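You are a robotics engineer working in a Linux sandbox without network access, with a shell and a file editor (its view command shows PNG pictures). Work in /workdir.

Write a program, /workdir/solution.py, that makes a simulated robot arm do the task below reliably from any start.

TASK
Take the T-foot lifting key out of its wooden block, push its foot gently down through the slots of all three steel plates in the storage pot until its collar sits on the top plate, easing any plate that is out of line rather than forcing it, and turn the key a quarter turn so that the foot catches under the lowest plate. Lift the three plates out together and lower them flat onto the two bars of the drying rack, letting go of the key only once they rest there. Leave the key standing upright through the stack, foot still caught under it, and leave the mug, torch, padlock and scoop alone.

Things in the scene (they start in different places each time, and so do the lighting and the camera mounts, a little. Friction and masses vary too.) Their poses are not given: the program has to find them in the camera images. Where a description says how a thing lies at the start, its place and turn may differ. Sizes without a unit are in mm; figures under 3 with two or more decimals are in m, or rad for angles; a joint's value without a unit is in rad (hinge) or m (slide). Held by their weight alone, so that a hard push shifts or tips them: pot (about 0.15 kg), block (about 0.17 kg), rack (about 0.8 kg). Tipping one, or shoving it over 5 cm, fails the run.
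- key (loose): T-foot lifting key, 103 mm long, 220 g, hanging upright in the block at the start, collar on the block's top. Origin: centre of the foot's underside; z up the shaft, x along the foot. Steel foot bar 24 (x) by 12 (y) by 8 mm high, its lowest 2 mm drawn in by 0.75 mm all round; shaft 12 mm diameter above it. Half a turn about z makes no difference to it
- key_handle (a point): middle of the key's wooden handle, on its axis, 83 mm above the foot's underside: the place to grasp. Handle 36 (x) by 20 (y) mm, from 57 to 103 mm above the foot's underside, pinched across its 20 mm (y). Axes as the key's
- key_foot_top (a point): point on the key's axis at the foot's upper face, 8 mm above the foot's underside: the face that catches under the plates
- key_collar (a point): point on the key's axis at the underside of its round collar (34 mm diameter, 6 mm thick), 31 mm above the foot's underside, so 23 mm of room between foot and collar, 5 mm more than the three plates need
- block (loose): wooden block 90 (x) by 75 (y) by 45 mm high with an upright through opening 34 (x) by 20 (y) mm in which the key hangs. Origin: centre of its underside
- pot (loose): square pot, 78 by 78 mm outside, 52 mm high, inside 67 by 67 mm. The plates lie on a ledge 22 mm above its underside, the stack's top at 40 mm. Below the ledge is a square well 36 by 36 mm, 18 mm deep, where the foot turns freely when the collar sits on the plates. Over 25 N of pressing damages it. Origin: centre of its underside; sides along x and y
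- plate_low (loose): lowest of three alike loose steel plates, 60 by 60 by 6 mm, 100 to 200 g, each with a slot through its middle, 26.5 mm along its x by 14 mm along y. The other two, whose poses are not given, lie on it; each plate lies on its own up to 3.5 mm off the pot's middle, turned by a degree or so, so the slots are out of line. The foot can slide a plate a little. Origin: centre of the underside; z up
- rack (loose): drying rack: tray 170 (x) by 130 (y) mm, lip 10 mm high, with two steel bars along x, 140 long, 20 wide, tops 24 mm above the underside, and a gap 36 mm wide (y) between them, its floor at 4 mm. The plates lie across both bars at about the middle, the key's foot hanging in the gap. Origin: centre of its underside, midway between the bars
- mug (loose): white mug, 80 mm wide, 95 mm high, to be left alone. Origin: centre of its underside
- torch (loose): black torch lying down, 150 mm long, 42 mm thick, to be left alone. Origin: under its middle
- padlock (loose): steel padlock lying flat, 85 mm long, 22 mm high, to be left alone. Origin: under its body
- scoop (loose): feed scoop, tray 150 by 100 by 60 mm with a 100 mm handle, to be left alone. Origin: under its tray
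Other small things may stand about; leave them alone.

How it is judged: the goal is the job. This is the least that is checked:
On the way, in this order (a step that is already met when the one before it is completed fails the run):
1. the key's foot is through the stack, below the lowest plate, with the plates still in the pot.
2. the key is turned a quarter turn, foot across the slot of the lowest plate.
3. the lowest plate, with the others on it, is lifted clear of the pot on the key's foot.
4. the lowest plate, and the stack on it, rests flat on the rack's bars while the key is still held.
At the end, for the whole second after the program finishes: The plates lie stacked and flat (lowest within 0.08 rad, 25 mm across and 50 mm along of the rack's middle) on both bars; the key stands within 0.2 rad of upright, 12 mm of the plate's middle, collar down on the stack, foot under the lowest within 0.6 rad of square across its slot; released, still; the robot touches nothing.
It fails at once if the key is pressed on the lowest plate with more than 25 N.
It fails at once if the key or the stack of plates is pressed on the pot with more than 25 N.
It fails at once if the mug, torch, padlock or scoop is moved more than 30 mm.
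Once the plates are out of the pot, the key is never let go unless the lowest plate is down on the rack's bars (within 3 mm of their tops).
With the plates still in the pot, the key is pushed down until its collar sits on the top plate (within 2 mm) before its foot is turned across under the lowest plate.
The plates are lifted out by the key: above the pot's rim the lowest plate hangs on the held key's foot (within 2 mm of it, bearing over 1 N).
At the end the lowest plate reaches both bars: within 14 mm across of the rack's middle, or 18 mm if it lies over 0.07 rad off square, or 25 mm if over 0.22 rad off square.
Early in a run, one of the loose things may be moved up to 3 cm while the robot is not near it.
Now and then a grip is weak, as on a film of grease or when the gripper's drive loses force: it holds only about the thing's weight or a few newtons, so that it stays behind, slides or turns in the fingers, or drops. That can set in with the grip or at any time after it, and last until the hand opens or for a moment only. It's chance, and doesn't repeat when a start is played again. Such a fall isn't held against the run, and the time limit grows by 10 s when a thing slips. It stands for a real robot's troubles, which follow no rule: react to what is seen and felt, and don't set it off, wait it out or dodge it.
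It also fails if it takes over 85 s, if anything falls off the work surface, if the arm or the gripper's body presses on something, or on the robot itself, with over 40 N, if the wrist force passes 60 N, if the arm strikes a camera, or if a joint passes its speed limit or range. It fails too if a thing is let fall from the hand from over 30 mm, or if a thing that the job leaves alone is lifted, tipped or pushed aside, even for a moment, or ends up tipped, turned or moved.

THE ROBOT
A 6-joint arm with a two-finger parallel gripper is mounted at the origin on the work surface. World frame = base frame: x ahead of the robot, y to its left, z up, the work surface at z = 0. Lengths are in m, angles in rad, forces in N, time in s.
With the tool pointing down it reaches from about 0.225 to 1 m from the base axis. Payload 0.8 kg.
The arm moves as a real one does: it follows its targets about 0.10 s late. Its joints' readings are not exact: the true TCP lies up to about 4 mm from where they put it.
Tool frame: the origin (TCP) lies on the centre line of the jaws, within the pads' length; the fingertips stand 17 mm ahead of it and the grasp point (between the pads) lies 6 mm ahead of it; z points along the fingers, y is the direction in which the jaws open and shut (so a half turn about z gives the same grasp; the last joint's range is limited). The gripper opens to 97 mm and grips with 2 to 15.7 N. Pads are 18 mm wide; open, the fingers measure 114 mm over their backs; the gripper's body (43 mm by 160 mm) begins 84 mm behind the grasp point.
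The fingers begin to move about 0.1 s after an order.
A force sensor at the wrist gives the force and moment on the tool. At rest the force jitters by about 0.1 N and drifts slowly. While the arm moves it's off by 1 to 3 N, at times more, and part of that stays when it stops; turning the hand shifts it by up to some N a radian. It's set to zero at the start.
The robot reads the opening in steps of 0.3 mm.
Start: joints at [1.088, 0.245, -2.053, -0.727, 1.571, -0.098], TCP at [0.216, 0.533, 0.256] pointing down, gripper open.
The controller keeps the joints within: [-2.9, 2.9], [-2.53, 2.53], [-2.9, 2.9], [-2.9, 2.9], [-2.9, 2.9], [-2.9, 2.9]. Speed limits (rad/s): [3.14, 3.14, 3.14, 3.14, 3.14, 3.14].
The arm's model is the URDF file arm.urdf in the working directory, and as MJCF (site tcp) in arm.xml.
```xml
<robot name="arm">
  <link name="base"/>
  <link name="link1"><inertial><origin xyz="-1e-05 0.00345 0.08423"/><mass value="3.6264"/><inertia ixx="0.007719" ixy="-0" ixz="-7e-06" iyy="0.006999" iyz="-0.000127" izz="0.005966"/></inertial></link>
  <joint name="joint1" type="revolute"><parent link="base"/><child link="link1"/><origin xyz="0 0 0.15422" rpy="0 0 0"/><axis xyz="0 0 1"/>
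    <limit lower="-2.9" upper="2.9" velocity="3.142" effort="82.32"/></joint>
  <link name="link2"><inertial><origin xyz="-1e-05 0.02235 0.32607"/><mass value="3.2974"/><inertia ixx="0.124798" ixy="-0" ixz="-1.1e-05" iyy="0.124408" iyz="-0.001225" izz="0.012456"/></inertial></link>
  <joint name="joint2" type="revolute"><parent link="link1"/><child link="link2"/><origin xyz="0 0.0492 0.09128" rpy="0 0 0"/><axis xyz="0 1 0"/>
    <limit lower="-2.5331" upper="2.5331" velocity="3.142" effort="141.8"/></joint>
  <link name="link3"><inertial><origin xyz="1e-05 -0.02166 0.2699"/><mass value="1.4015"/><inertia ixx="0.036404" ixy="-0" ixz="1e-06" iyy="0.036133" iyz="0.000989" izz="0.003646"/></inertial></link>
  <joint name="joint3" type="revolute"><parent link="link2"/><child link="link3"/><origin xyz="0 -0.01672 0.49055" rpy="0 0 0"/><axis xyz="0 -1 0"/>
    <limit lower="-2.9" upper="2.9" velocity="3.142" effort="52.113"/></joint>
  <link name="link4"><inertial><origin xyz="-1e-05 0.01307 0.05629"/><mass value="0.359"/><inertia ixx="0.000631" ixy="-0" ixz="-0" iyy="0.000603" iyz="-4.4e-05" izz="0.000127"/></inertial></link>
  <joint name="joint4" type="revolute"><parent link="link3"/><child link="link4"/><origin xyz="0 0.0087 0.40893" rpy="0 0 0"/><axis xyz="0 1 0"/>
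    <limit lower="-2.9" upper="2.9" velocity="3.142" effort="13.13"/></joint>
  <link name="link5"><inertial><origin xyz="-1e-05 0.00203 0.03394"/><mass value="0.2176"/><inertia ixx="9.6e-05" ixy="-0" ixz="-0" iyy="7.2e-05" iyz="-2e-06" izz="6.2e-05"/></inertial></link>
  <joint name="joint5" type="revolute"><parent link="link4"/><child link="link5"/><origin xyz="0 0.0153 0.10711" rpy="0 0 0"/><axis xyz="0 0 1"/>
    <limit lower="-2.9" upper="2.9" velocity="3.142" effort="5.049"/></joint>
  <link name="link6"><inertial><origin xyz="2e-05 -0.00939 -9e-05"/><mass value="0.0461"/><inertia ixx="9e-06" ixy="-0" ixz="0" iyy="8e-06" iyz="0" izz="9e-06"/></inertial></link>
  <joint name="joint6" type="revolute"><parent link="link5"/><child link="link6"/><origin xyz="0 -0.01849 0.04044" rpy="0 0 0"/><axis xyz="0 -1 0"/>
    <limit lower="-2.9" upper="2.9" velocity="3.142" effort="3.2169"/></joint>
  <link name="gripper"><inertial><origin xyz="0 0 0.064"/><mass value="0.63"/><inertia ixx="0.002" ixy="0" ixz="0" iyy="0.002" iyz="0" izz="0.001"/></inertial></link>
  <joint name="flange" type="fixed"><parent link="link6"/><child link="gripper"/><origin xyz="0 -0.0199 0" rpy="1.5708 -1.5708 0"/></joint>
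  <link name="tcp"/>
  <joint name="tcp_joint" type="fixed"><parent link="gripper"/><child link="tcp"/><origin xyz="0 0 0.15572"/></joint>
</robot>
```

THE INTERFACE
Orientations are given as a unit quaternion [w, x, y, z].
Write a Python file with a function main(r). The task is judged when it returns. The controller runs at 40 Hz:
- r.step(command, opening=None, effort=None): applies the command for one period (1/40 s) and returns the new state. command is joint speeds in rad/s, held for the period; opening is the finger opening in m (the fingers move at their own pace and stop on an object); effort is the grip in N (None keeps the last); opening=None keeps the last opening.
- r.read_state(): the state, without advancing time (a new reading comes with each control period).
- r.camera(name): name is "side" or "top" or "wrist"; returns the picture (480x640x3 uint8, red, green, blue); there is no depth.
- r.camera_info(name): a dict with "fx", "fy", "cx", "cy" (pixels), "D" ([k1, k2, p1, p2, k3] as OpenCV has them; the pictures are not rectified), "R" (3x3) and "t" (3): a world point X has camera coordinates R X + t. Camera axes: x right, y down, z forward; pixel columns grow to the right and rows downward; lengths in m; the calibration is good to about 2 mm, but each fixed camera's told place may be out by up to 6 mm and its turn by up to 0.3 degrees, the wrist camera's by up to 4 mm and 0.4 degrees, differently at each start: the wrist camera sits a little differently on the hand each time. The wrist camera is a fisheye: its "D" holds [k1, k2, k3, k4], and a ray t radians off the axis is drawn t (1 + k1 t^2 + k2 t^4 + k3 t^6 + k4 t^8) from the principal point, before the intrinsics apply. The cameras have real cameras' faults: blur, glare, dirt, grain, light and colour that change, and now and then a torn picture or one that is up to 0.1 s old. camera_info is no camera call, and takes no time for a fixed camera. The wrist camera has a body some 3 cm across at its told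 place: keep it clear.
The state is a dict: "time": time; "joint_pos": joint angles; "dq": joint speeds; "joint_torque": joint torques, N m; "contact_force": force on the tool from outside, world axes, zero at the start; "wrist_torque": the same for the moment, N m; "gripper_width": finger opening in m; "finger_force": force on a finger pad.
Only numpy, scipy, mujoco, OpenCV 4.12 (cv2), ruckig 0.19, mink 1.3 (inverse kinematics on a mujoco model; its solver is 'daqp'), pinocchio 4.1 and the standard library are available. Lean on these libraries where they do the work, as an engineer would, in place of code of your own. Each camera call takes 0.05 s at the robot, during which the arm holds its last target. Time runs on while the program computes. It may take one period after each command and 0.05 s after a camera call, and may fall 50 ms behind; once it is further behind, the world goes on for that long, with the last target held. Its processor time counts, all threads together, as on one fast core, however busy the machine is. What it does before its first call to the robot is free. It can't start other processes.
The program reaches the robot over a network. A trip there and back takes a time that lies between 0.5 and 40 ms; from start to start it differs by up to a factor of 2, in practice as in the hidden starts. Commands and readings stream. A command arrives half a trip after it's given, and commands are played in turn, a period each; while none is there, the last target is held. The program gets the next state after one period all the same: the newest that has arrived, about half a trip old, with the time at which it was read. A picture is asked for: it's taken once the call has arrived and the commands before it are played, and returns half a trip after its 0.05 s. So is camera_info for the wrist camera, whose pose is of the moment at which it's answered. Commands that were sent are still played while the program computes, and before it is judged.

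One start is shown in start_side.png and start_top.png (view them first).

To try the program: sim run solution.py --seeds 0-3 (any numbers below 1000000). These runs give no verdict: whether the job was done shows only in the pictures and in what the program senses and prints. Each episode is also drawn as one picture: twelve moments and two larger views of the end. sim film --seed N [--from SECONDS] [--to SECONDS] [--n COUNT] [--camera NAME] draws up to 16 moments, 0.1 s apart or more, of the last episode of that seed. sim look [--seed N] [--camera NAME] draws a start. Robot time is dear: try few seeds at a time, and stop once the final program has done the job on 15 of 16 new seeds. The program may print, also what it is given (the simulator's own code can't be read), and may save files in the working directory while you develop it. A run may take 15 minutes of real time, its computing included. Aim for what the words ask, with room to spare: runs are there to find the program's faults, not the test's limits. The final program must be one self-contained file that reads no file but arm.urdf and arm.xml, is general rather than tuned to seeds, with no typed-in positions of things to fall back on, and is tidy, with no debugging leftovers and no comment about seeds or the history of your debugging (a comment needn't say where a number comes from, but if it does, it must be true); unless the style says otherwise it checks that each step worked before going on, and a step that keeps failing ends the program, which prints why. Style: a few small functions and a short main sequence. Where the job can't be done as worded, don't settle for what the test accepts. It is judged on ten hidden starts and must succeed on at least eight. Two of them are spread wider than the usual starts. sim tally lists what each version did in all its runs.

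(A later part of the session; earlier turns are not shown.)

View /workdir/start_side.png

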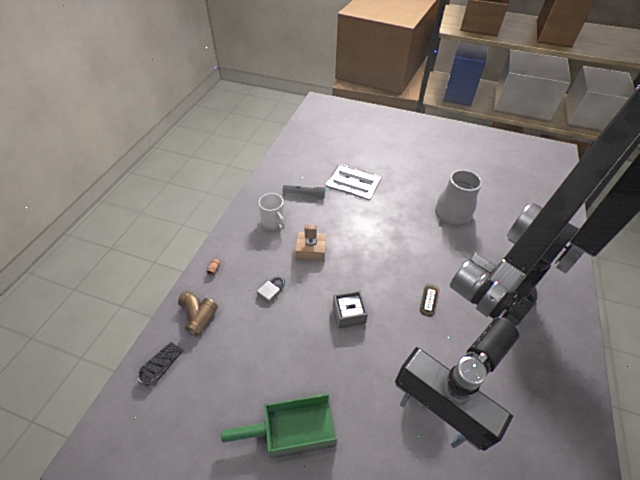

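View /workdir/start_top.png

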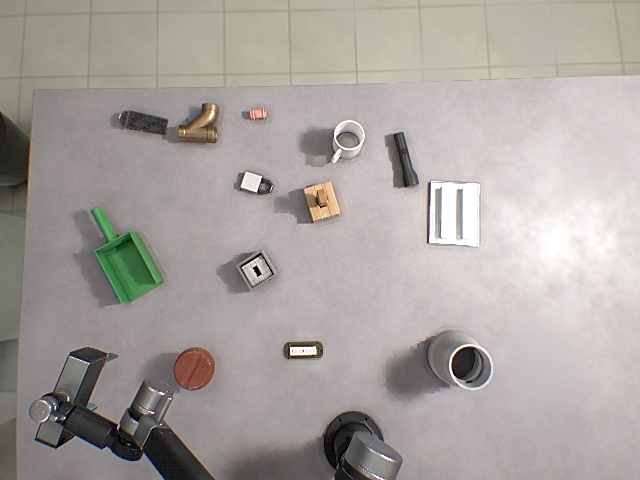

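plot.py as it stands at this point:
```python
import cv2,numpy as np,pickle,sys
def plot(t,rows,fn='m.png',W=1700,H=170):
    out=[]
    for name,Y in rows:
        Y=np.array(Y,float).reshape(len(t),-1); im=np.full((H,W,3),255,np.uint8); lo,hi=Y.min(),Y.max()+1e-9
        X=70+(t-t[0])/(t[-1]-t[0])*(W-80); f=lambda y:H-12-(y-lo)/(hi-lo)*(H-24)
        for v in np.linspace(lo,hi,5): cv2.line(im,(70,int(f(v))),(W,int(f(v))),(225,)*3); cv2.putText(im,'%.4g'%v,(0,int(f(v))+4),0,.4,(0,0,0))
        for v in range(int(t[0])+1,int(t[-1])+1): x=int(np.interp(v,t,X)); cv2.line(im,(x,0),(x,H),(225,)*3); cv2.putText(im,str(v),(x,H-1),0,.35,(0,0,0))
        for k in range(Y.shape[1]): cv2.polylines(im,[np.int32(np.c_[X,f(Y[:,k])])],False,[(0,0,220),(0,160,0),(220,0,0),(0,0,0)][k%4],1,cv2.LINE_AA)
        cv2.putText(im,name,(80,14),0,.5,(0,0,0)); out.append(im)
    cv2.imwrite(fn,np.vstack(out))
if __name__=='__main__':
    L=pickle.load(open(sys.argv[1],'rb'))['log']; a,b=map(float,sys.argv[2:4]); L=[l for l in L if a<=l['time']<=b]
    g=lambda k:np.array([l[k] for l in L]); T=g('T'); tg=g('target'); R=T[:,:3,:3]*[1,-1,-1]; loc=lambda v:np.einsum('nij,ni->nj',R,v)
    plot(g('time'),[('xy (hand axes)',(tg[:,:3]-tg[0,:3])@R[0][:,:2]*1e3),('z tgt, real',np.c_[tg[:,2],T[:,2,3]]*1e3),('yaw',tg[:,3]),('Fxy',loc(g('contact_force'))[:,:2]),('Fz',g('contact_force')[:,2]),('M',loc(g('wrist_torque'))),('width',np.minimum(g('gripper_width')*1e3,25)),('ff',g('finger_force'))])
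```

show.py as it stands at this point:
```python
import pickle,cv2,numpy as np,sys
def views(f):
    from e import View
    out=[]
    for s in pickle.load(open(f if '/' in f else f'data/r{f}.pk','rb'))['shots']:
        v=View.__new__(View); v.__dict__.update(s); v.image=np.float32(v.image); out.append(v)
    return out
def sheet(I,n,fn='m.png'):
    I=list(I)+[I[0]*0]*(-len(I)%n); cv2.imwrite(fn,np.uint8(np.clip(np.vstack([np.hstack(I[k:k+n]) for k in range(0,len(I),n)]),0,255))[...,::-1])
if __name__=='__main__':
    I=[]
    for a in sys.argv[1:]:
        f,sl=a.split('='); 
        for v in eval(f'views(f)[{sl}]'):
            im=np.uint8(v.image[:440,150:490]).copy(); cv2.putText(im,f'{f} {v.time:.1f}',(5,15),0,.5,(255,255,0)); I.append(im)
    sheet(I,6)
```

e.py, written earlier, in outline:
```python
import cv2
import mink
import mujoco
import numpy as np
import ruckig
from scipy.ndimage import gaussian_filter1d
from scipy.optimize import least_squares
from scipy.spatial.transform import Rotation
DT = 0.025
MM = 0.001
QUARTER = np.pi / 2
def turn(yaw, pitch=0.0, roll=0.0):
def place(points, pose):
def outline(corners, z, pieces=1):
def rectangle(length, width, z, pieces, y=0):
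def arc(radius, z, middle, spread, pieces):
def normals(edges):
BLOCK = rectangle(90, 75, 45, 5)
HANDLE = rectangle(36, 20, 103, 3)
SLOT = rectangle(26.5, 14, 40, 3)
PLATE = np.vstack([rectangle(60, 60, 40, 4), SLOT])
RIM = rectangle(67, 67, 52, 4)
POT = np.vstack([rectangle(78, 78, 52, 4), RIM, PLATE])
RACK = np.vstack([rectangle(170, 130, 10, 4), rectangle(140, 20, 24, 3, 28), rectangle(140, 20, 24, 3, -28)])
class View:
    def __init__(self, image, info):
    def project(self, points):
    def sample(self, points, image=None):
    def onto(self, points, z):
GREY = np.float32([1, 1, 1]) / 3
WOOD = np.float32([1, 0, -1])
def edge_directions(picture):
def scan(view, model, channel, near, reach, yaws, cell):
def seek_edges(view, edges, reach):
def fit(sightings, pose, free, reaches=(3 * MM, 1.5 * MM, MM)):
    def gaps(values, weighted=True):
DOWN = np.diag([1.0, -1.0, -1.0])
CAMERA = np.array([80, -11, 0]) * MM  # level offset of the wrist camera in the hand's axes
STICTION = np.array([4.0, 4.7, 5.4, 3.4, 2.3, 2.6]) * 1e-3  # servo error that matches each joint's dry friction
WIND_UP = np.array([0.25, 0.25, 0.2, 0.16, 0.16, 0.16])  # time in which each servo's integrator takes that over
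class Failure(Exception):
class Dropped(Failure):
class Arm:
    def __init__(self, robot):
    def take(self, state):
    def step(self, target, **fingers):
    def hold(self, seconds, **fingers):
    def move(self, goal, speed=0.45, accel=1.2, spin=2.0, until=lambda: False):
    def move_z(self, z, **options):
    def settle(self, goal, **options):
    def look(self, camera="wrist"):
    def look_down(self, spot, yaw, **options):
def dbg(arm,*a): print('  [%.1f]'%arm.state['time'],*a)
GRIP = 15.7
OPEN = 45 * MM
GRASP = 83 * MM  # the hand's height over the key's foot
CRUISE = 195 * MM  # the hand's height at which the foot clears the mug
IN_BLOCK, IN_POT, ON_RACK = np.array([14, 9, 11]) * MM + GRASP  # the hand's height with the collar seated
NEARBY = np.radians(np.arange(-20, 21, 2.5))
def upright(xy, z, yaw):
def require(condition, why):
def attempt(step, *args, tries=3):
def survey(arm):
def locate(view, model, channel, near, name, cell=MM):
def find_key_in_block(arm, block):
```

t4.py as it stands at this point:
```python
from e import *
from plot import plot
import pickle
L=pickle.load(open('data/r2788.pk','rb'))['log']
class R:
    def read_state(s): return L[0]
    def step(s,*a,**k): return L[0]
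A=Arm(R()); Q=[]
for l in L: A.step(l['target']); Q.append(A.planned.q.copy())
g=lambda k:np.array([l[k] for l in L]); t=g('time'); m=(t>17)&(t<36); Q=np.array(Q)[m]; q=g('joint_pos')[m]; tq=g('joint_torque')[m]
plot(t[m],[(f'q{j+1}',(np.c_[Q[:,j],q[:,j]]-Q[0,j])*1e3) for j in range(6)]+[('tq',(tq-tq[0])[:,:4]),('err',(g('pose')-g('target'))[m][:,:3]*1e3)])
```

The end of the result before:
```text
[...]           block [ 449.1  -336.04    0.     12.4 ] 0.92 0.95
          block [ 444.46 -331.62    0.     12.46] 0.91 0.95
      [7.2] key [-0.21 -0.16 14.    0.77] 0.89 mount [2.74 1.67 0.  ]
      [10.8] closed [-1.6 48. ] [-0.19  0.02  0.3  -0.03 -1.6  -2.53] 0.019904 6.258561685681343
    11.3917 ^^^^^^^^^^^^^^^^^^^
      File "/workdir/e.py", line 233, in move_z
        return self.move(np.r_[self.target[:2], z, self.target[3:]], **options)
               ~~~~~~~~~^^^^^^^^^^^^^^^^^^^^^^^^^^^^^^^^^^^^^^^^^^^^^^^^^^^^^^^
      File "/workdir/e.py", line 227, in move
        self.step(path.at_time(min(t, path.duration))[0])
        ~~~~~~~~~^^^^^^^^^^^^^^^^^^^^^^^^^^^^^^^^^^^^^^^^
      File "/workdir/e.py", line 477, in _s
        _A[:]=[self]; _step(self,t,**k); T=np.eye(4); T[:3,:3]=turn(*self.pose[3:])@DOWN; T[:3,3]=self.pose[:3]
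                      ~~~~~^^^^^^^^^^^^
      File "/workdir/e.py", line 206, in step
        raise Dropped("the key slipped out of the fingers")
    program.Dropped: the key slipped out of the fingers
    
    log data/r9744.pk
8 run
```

```bash
cd /workdir; python3 plot.py data/r1070.pk 15 41; cp m.png m2.png; python3 plot.py data/r9744.pk 9.5 12; cp m.png m3.png; python3 -c "
from show import *
a=views('7813');b=views('1070');c=views('9744')
sheet([a[0].image,a[1].image,a[-4].image,b[-2].image,b[-1].image,c[-2].image],3)"
```

View /workdir/m.png

View /workdir/m2.png

View /workdir/m3.png

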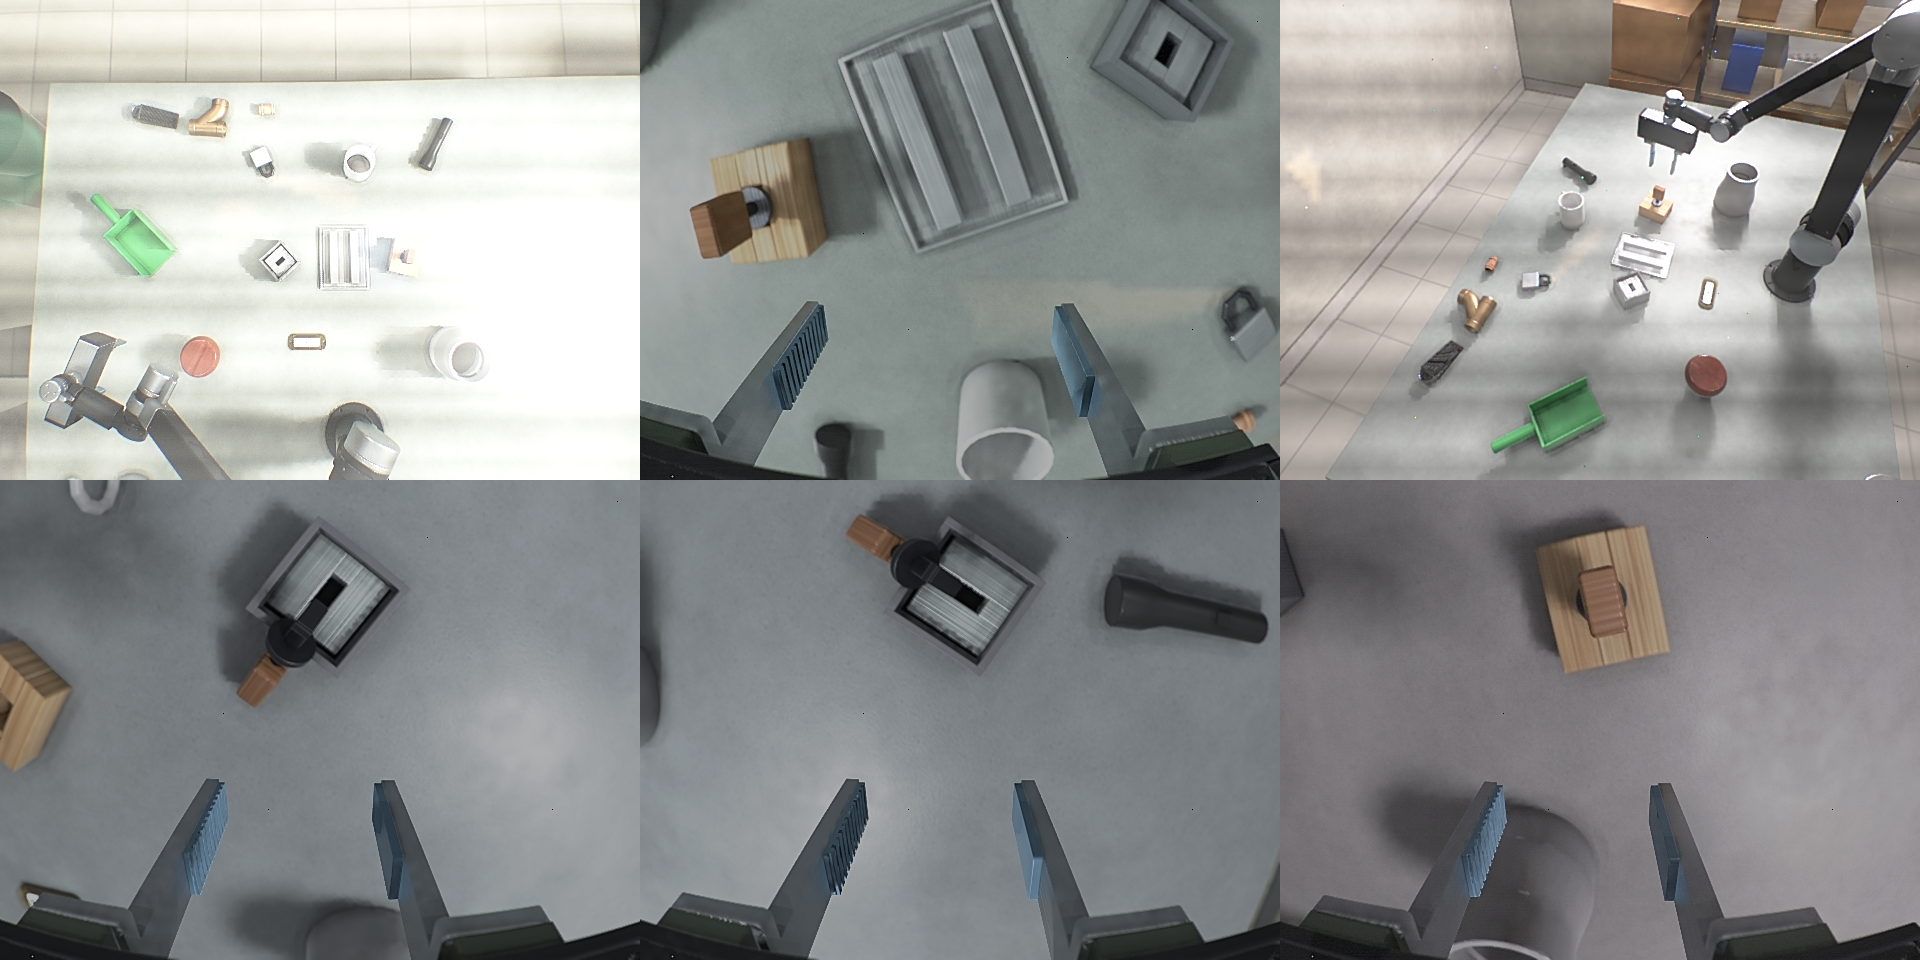

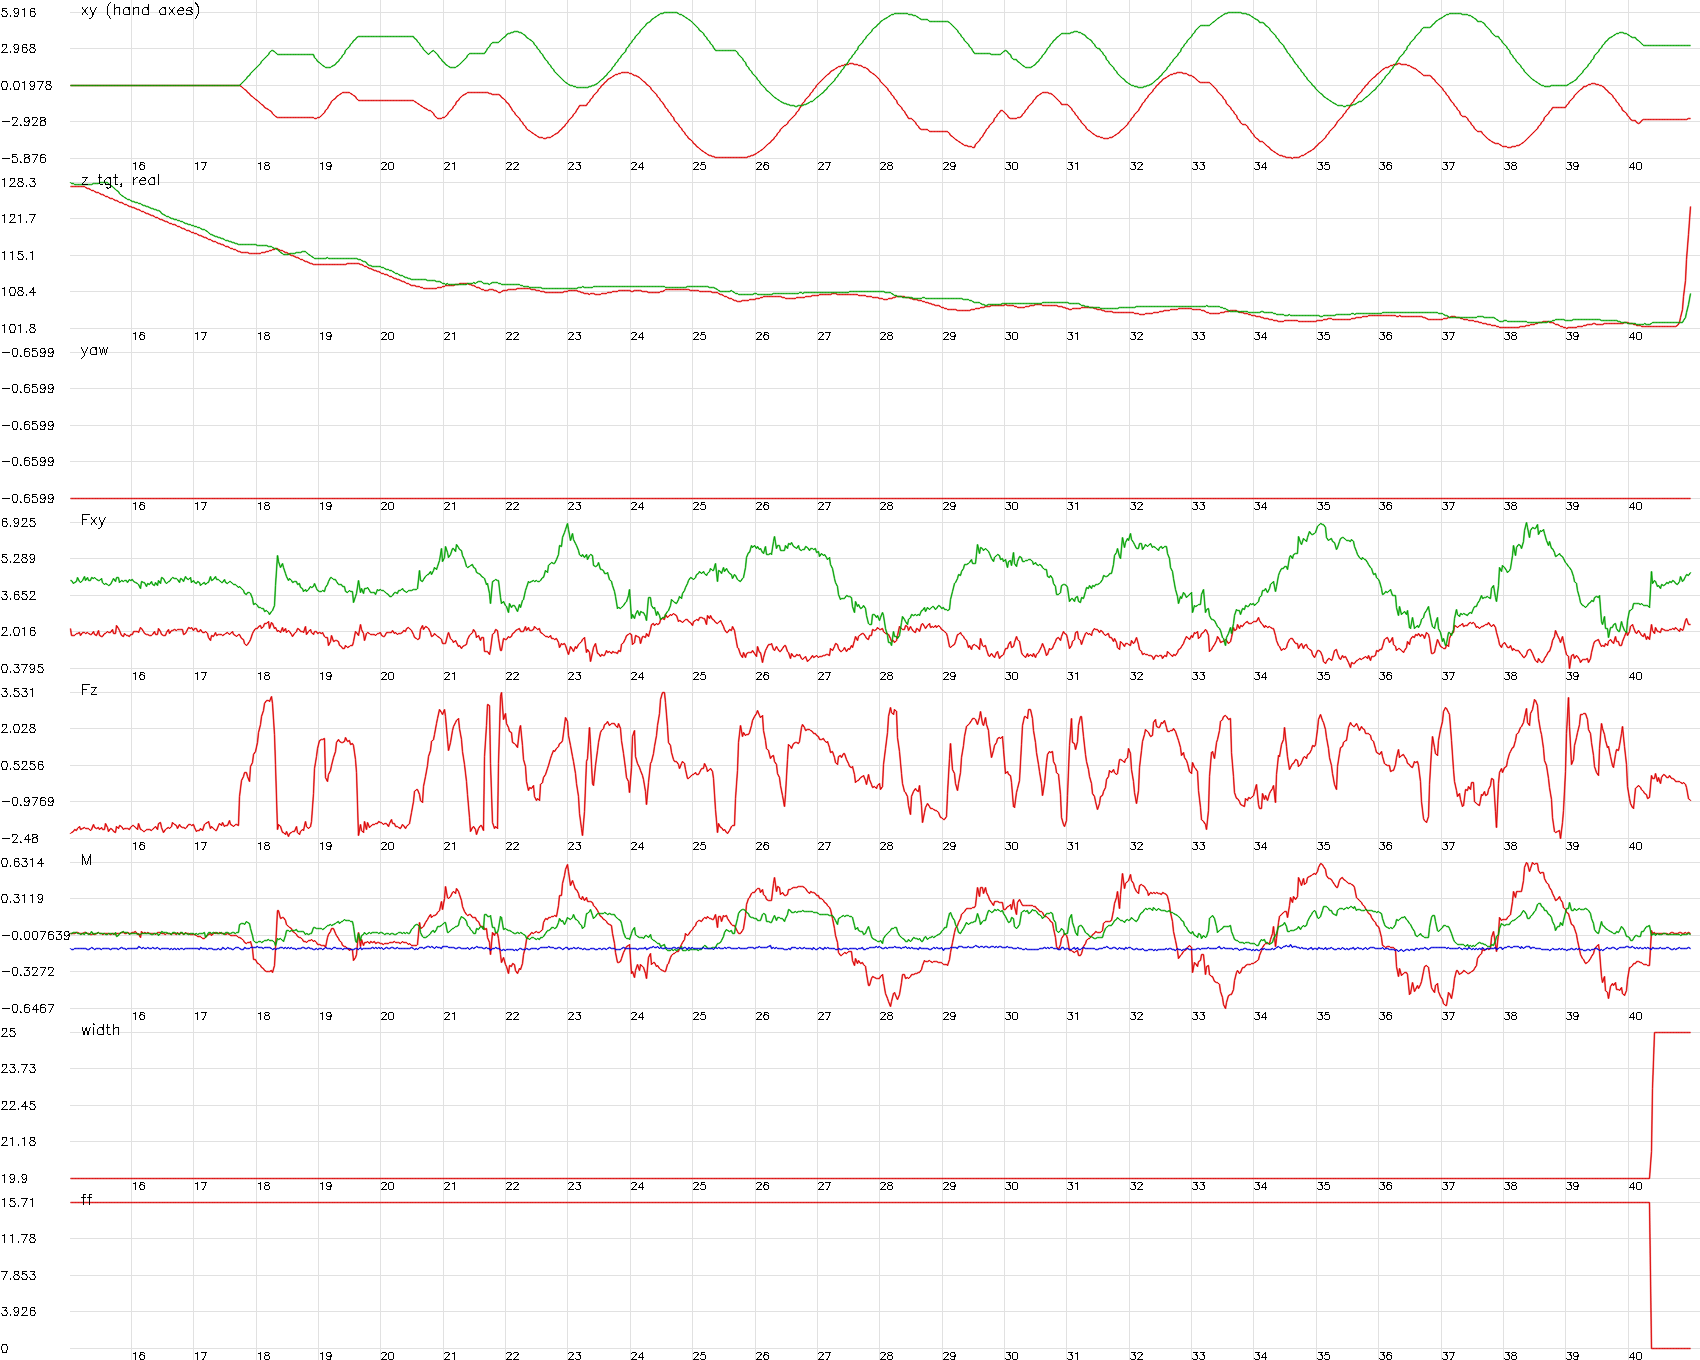

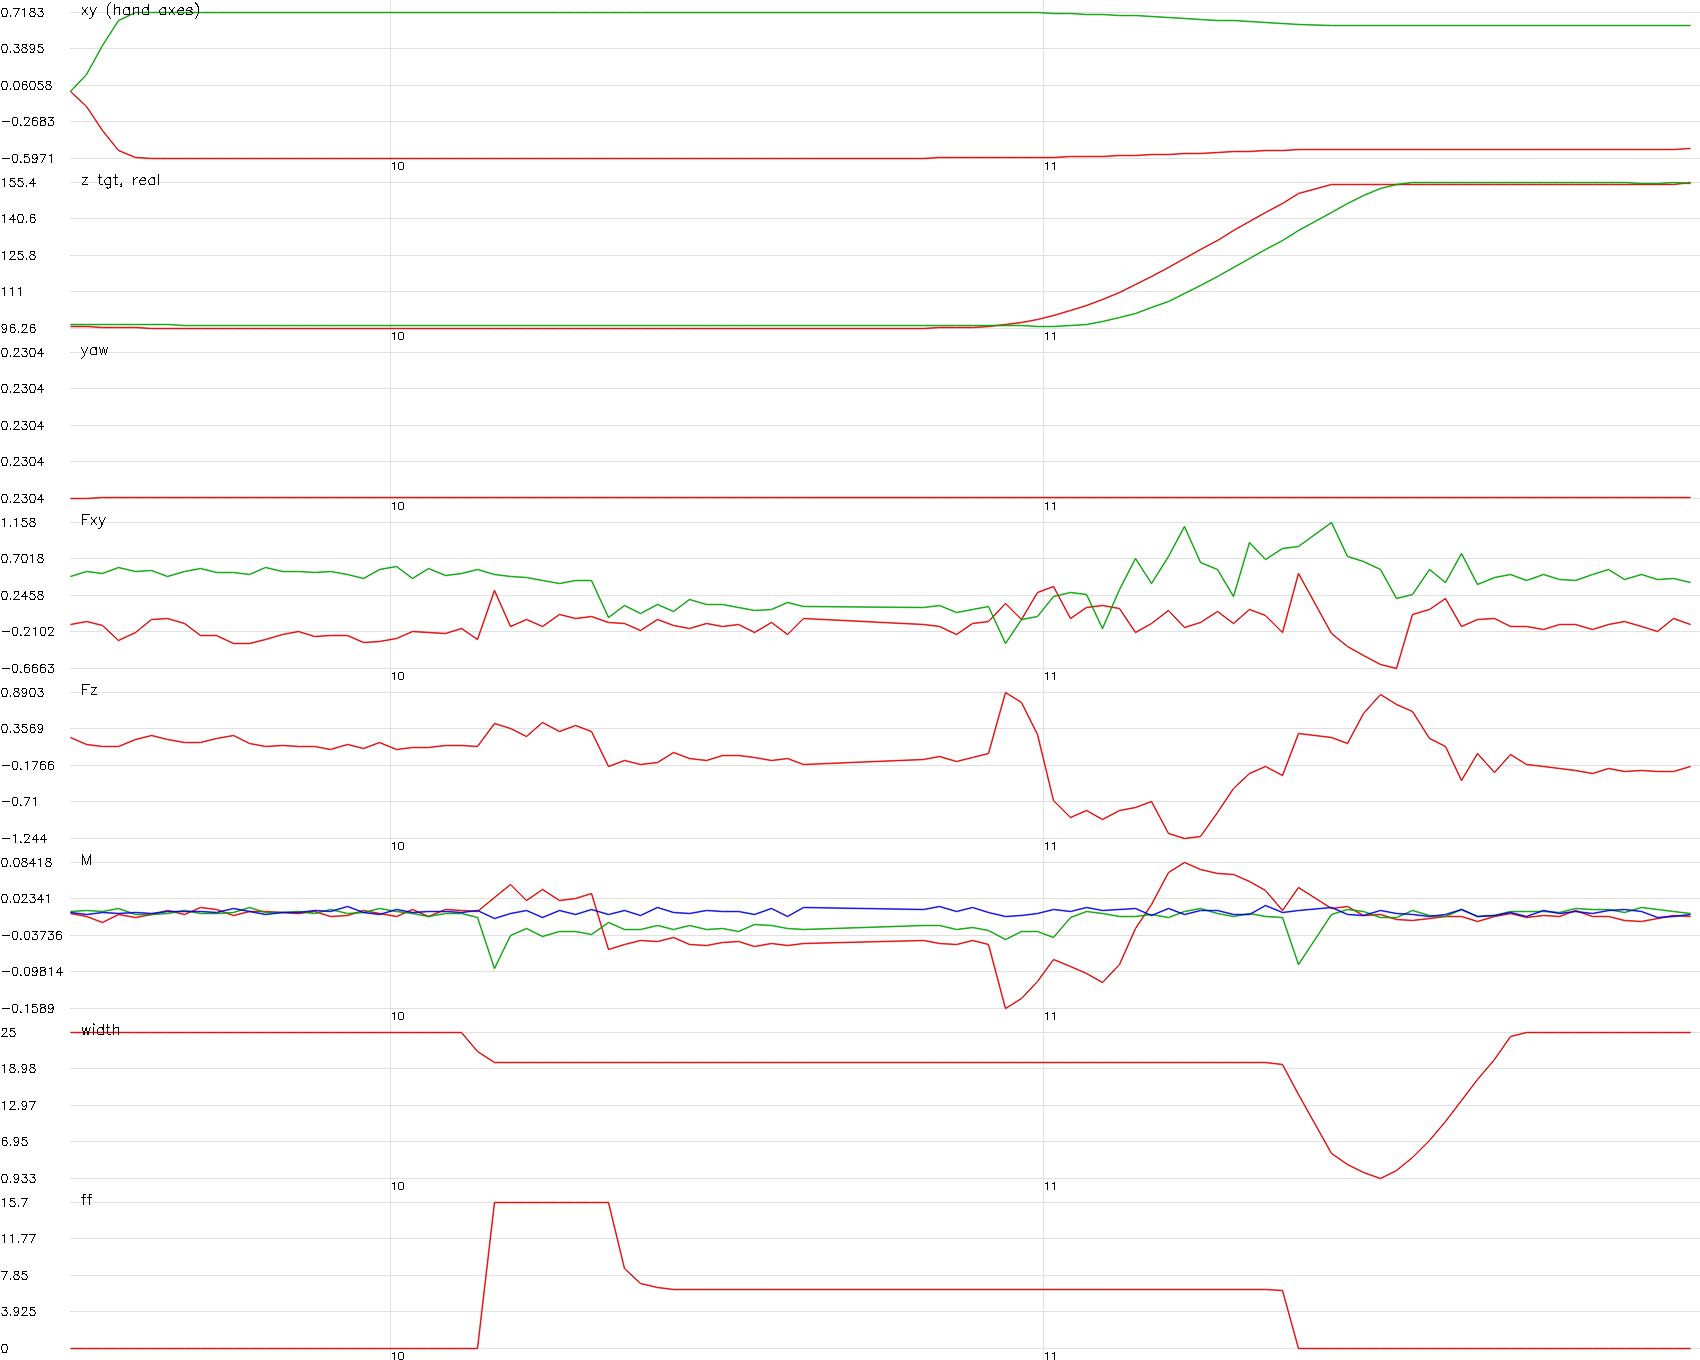

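```bash
cd /workdir; cat > t7.py <<'E'
from e import *
from show import *
import glob
I=[]
for f in sorted(glob.glob('data/r*.pk')):
    V=views(f); v=V[2]
    c=cv2.GaussianBlur(v.image/np.median(v.image[::4,::4],(0,1)),(0,0),1.); w=woodiness(v)
    h=(c[...,0]-c[...,1])/np.maximum(c@WOOD,.05)
    print(f,'handle',np.percentile(h[108:128,320:350],[10,50,90]),'block',np.percentile(h[75:88,300:370],[10,50,90]))
    I+=[v.image[30:230,235:435],np.dstack([w*np.clip((h-.42)/.08,0,1)]*3)[30:230,235:435]*255]
sheet(I,8)
V=views('7813'); t,s=V[0],V[-4]
for n,a,b in(('vase',(466,358),(1742-1280,173)),('lid',(200,356),(1706-1280,373))):
    print(n,least_squares(lambda X:np.r_[t.project(X)-a,s.project(X)-b],[.3,0,.1]).x*1e3)
E
python3 t7.py; cp m.png m2.png; python3 plot.py data/r1856.pk 15 41
```

View /workdir/m2.png

View /workdir/m.png

```text
data/r1070.pk handle [0.6  0.61 0.63] block [0.44 0.48 0.52]
data/r1856.pk handle [0.58 0.58 0.59] block [0.36 0.38 0.43]
data/r2490.pk handle [0.56 0.59 0.61] block [0.32 0.34 0.36]
data/r2788.pk handle [0.56 0.57 0.58] block [0.47 0.47 0.48]
data/r4076.pk handle [0.62 0.63 0.64] block [0.51 0.52 0.53]
data/r6159.pk handle [0.57 0.58 0.59] block [0.46 0.46 0.47]
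data/r6264.pk handle [0.37 0.52 0.56] block [0.25 0.29 0.34]
data/r7725.pk handle [0.6  0.61 0.61] block [0.39 0.4  0.41]
data/r7729.pk handle [0.6  0.61 0.62] block [0.47 0.48 0.49]
data/r7813.pk handle [0.2  0.63 0.68] block [0.48 0.51 0.6 ]
data/r8757.pk handle [0.6  0.62 0.63] block [0.47 0.49 0.5 ]
data/r9395.pk handle [0.56 0.58 0.59] block [0.42 0.43 0.45]
data/r9744.pk handle [0.55 0.57 0.58] block [0.24 0.3  0.41]
vase [ 204.14 -256.77  152.79]
lid [200.56 381.89  77.64]
```

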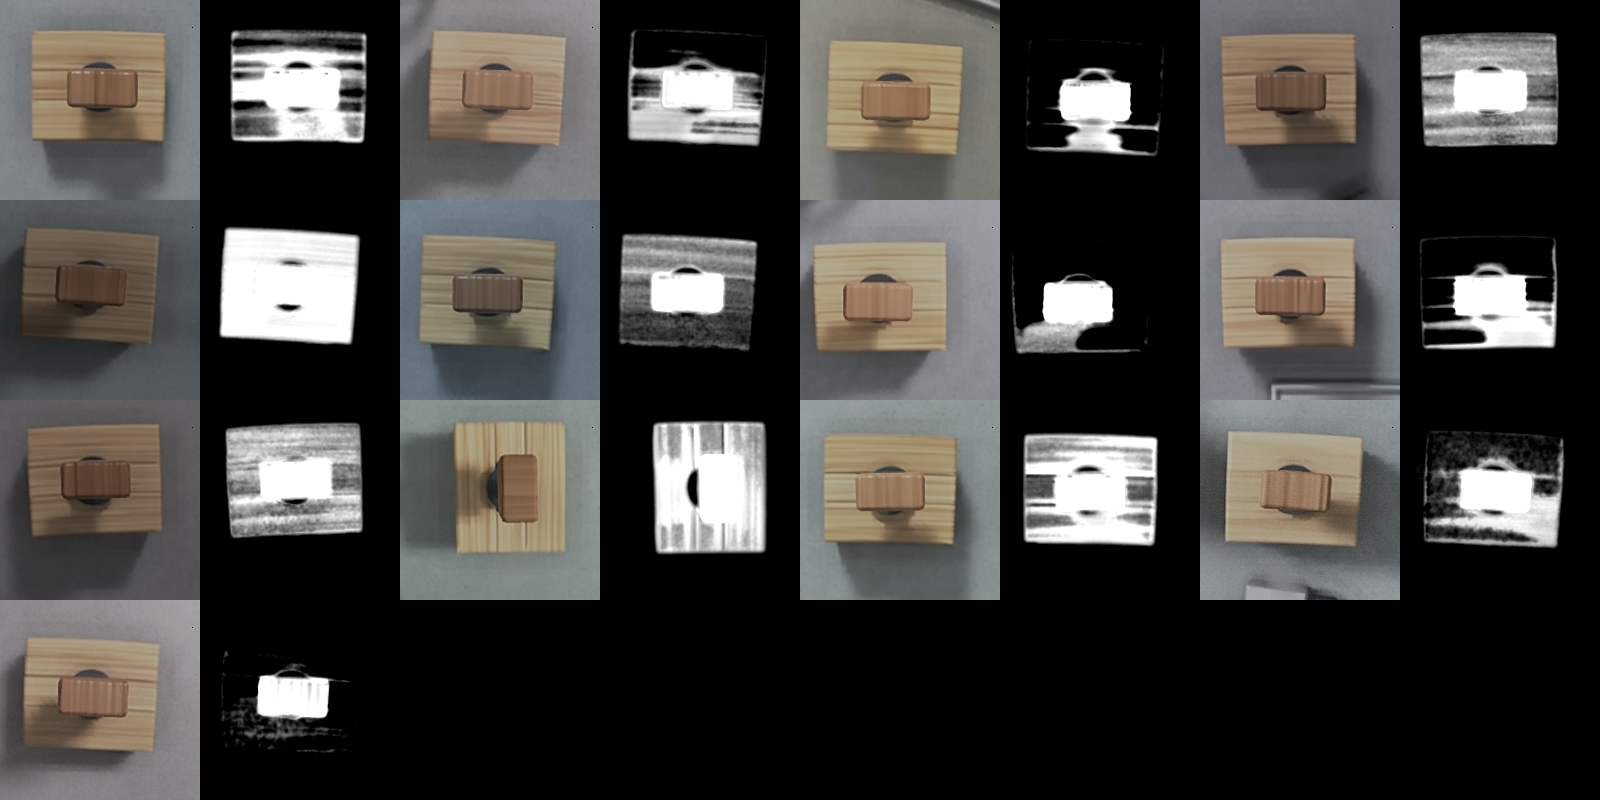

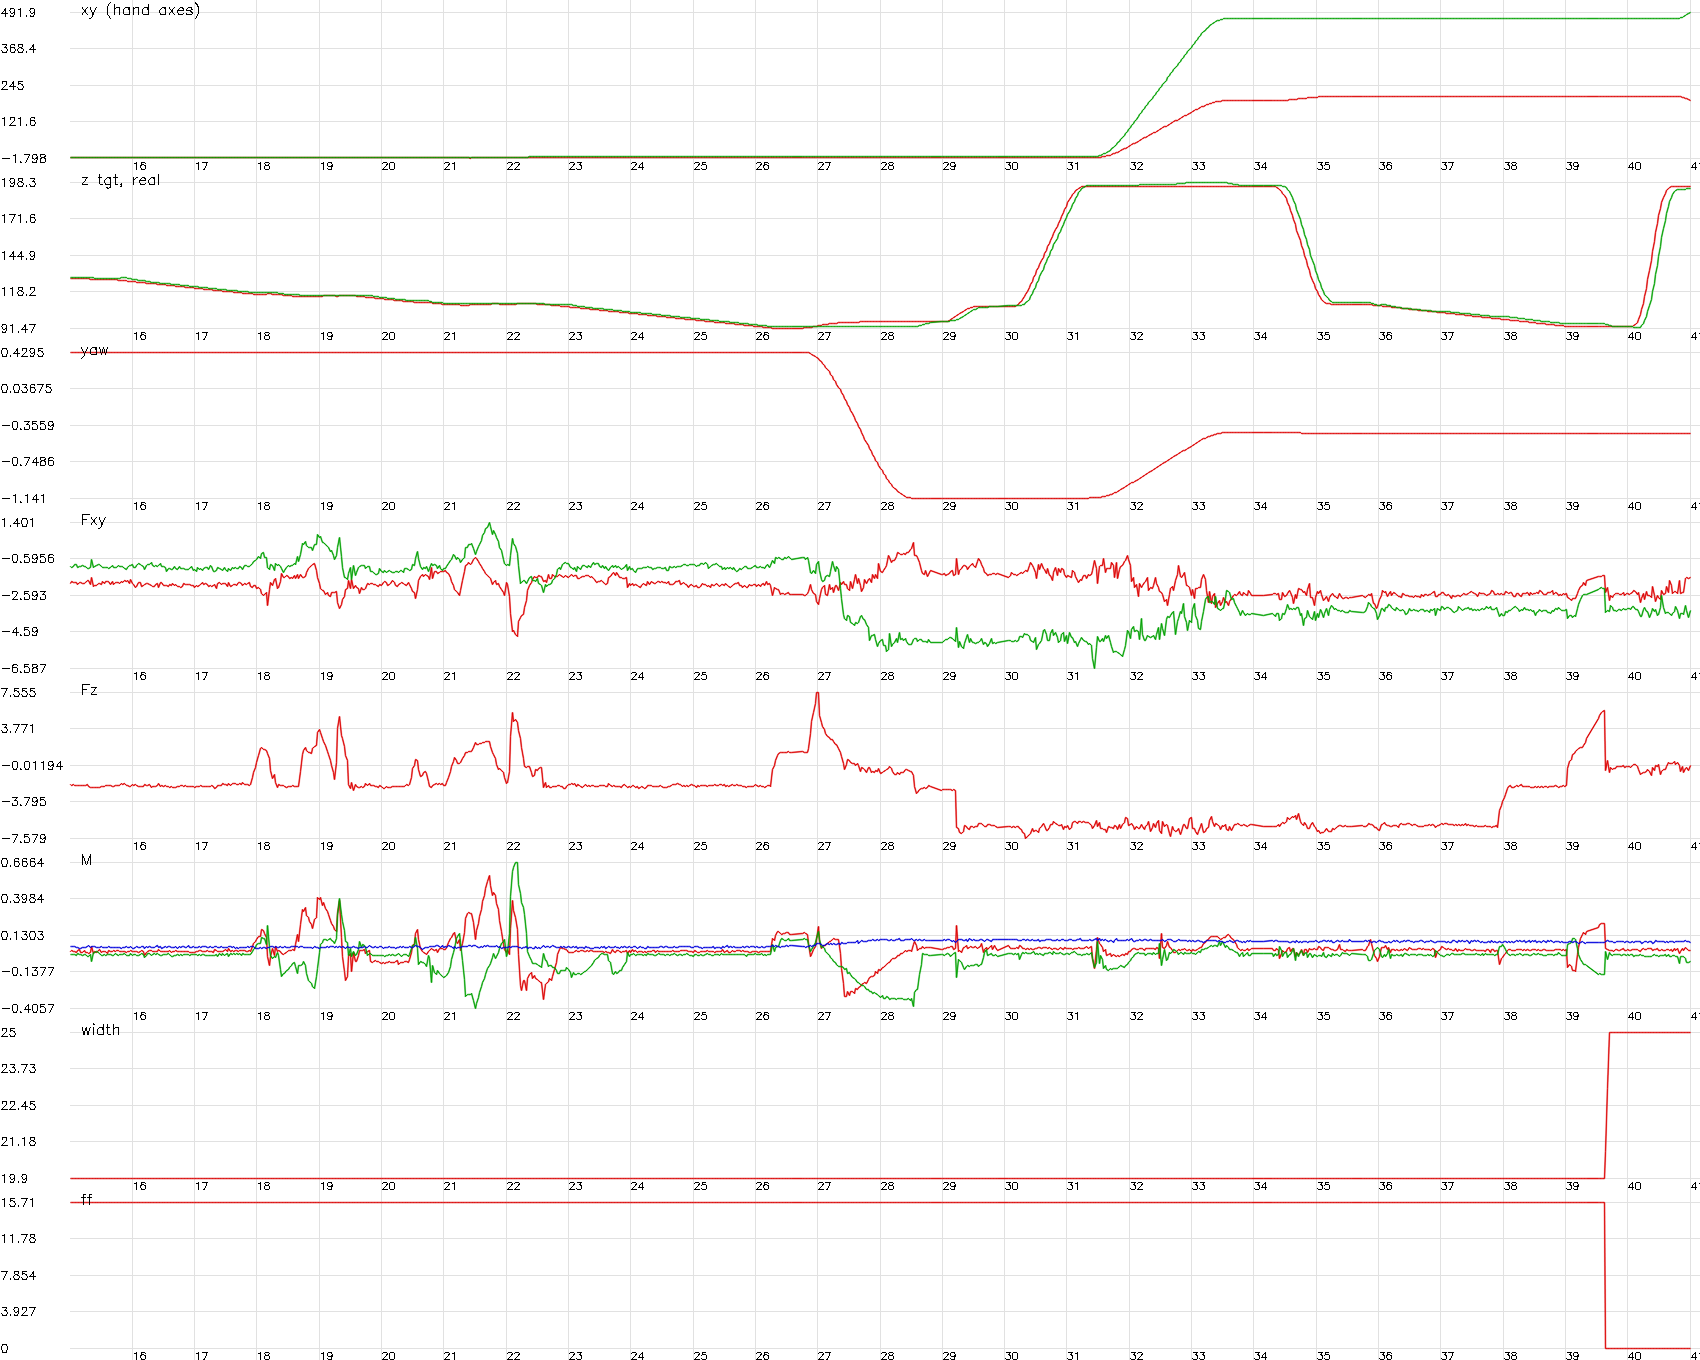

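```bash
cd /workdir; cat > t4.py <<'E'
from e import *
from plot import plot
import pickle,sys
L=pickle.load(open(f'data/r{sys.argv[1]}.pk','rb'))['log']
g=lambda k:np.array([l[k] for l in L]); t=g('time'); m=(t>float(sys.argv[2]))&(t<float(sys.argv[3])); Q=g('q')[m]; q=g('joint_pos')[m]; tq=g('joint_torque')[m]
plot(t[m],[(f'q{j+1}',(np.c_[Q[:,j],q[:,j]]-Q[0,j])*1e3) for j in range(5)]+[('tq',(tq-tq[0])[:,:4]),('err',(g('pose')-g('target'))[m][:,:3]*1e3),('F',g('contact_force')[m])])
E
python3 t4.py 1856 25.5 29.05
```

View /workdir/m.png

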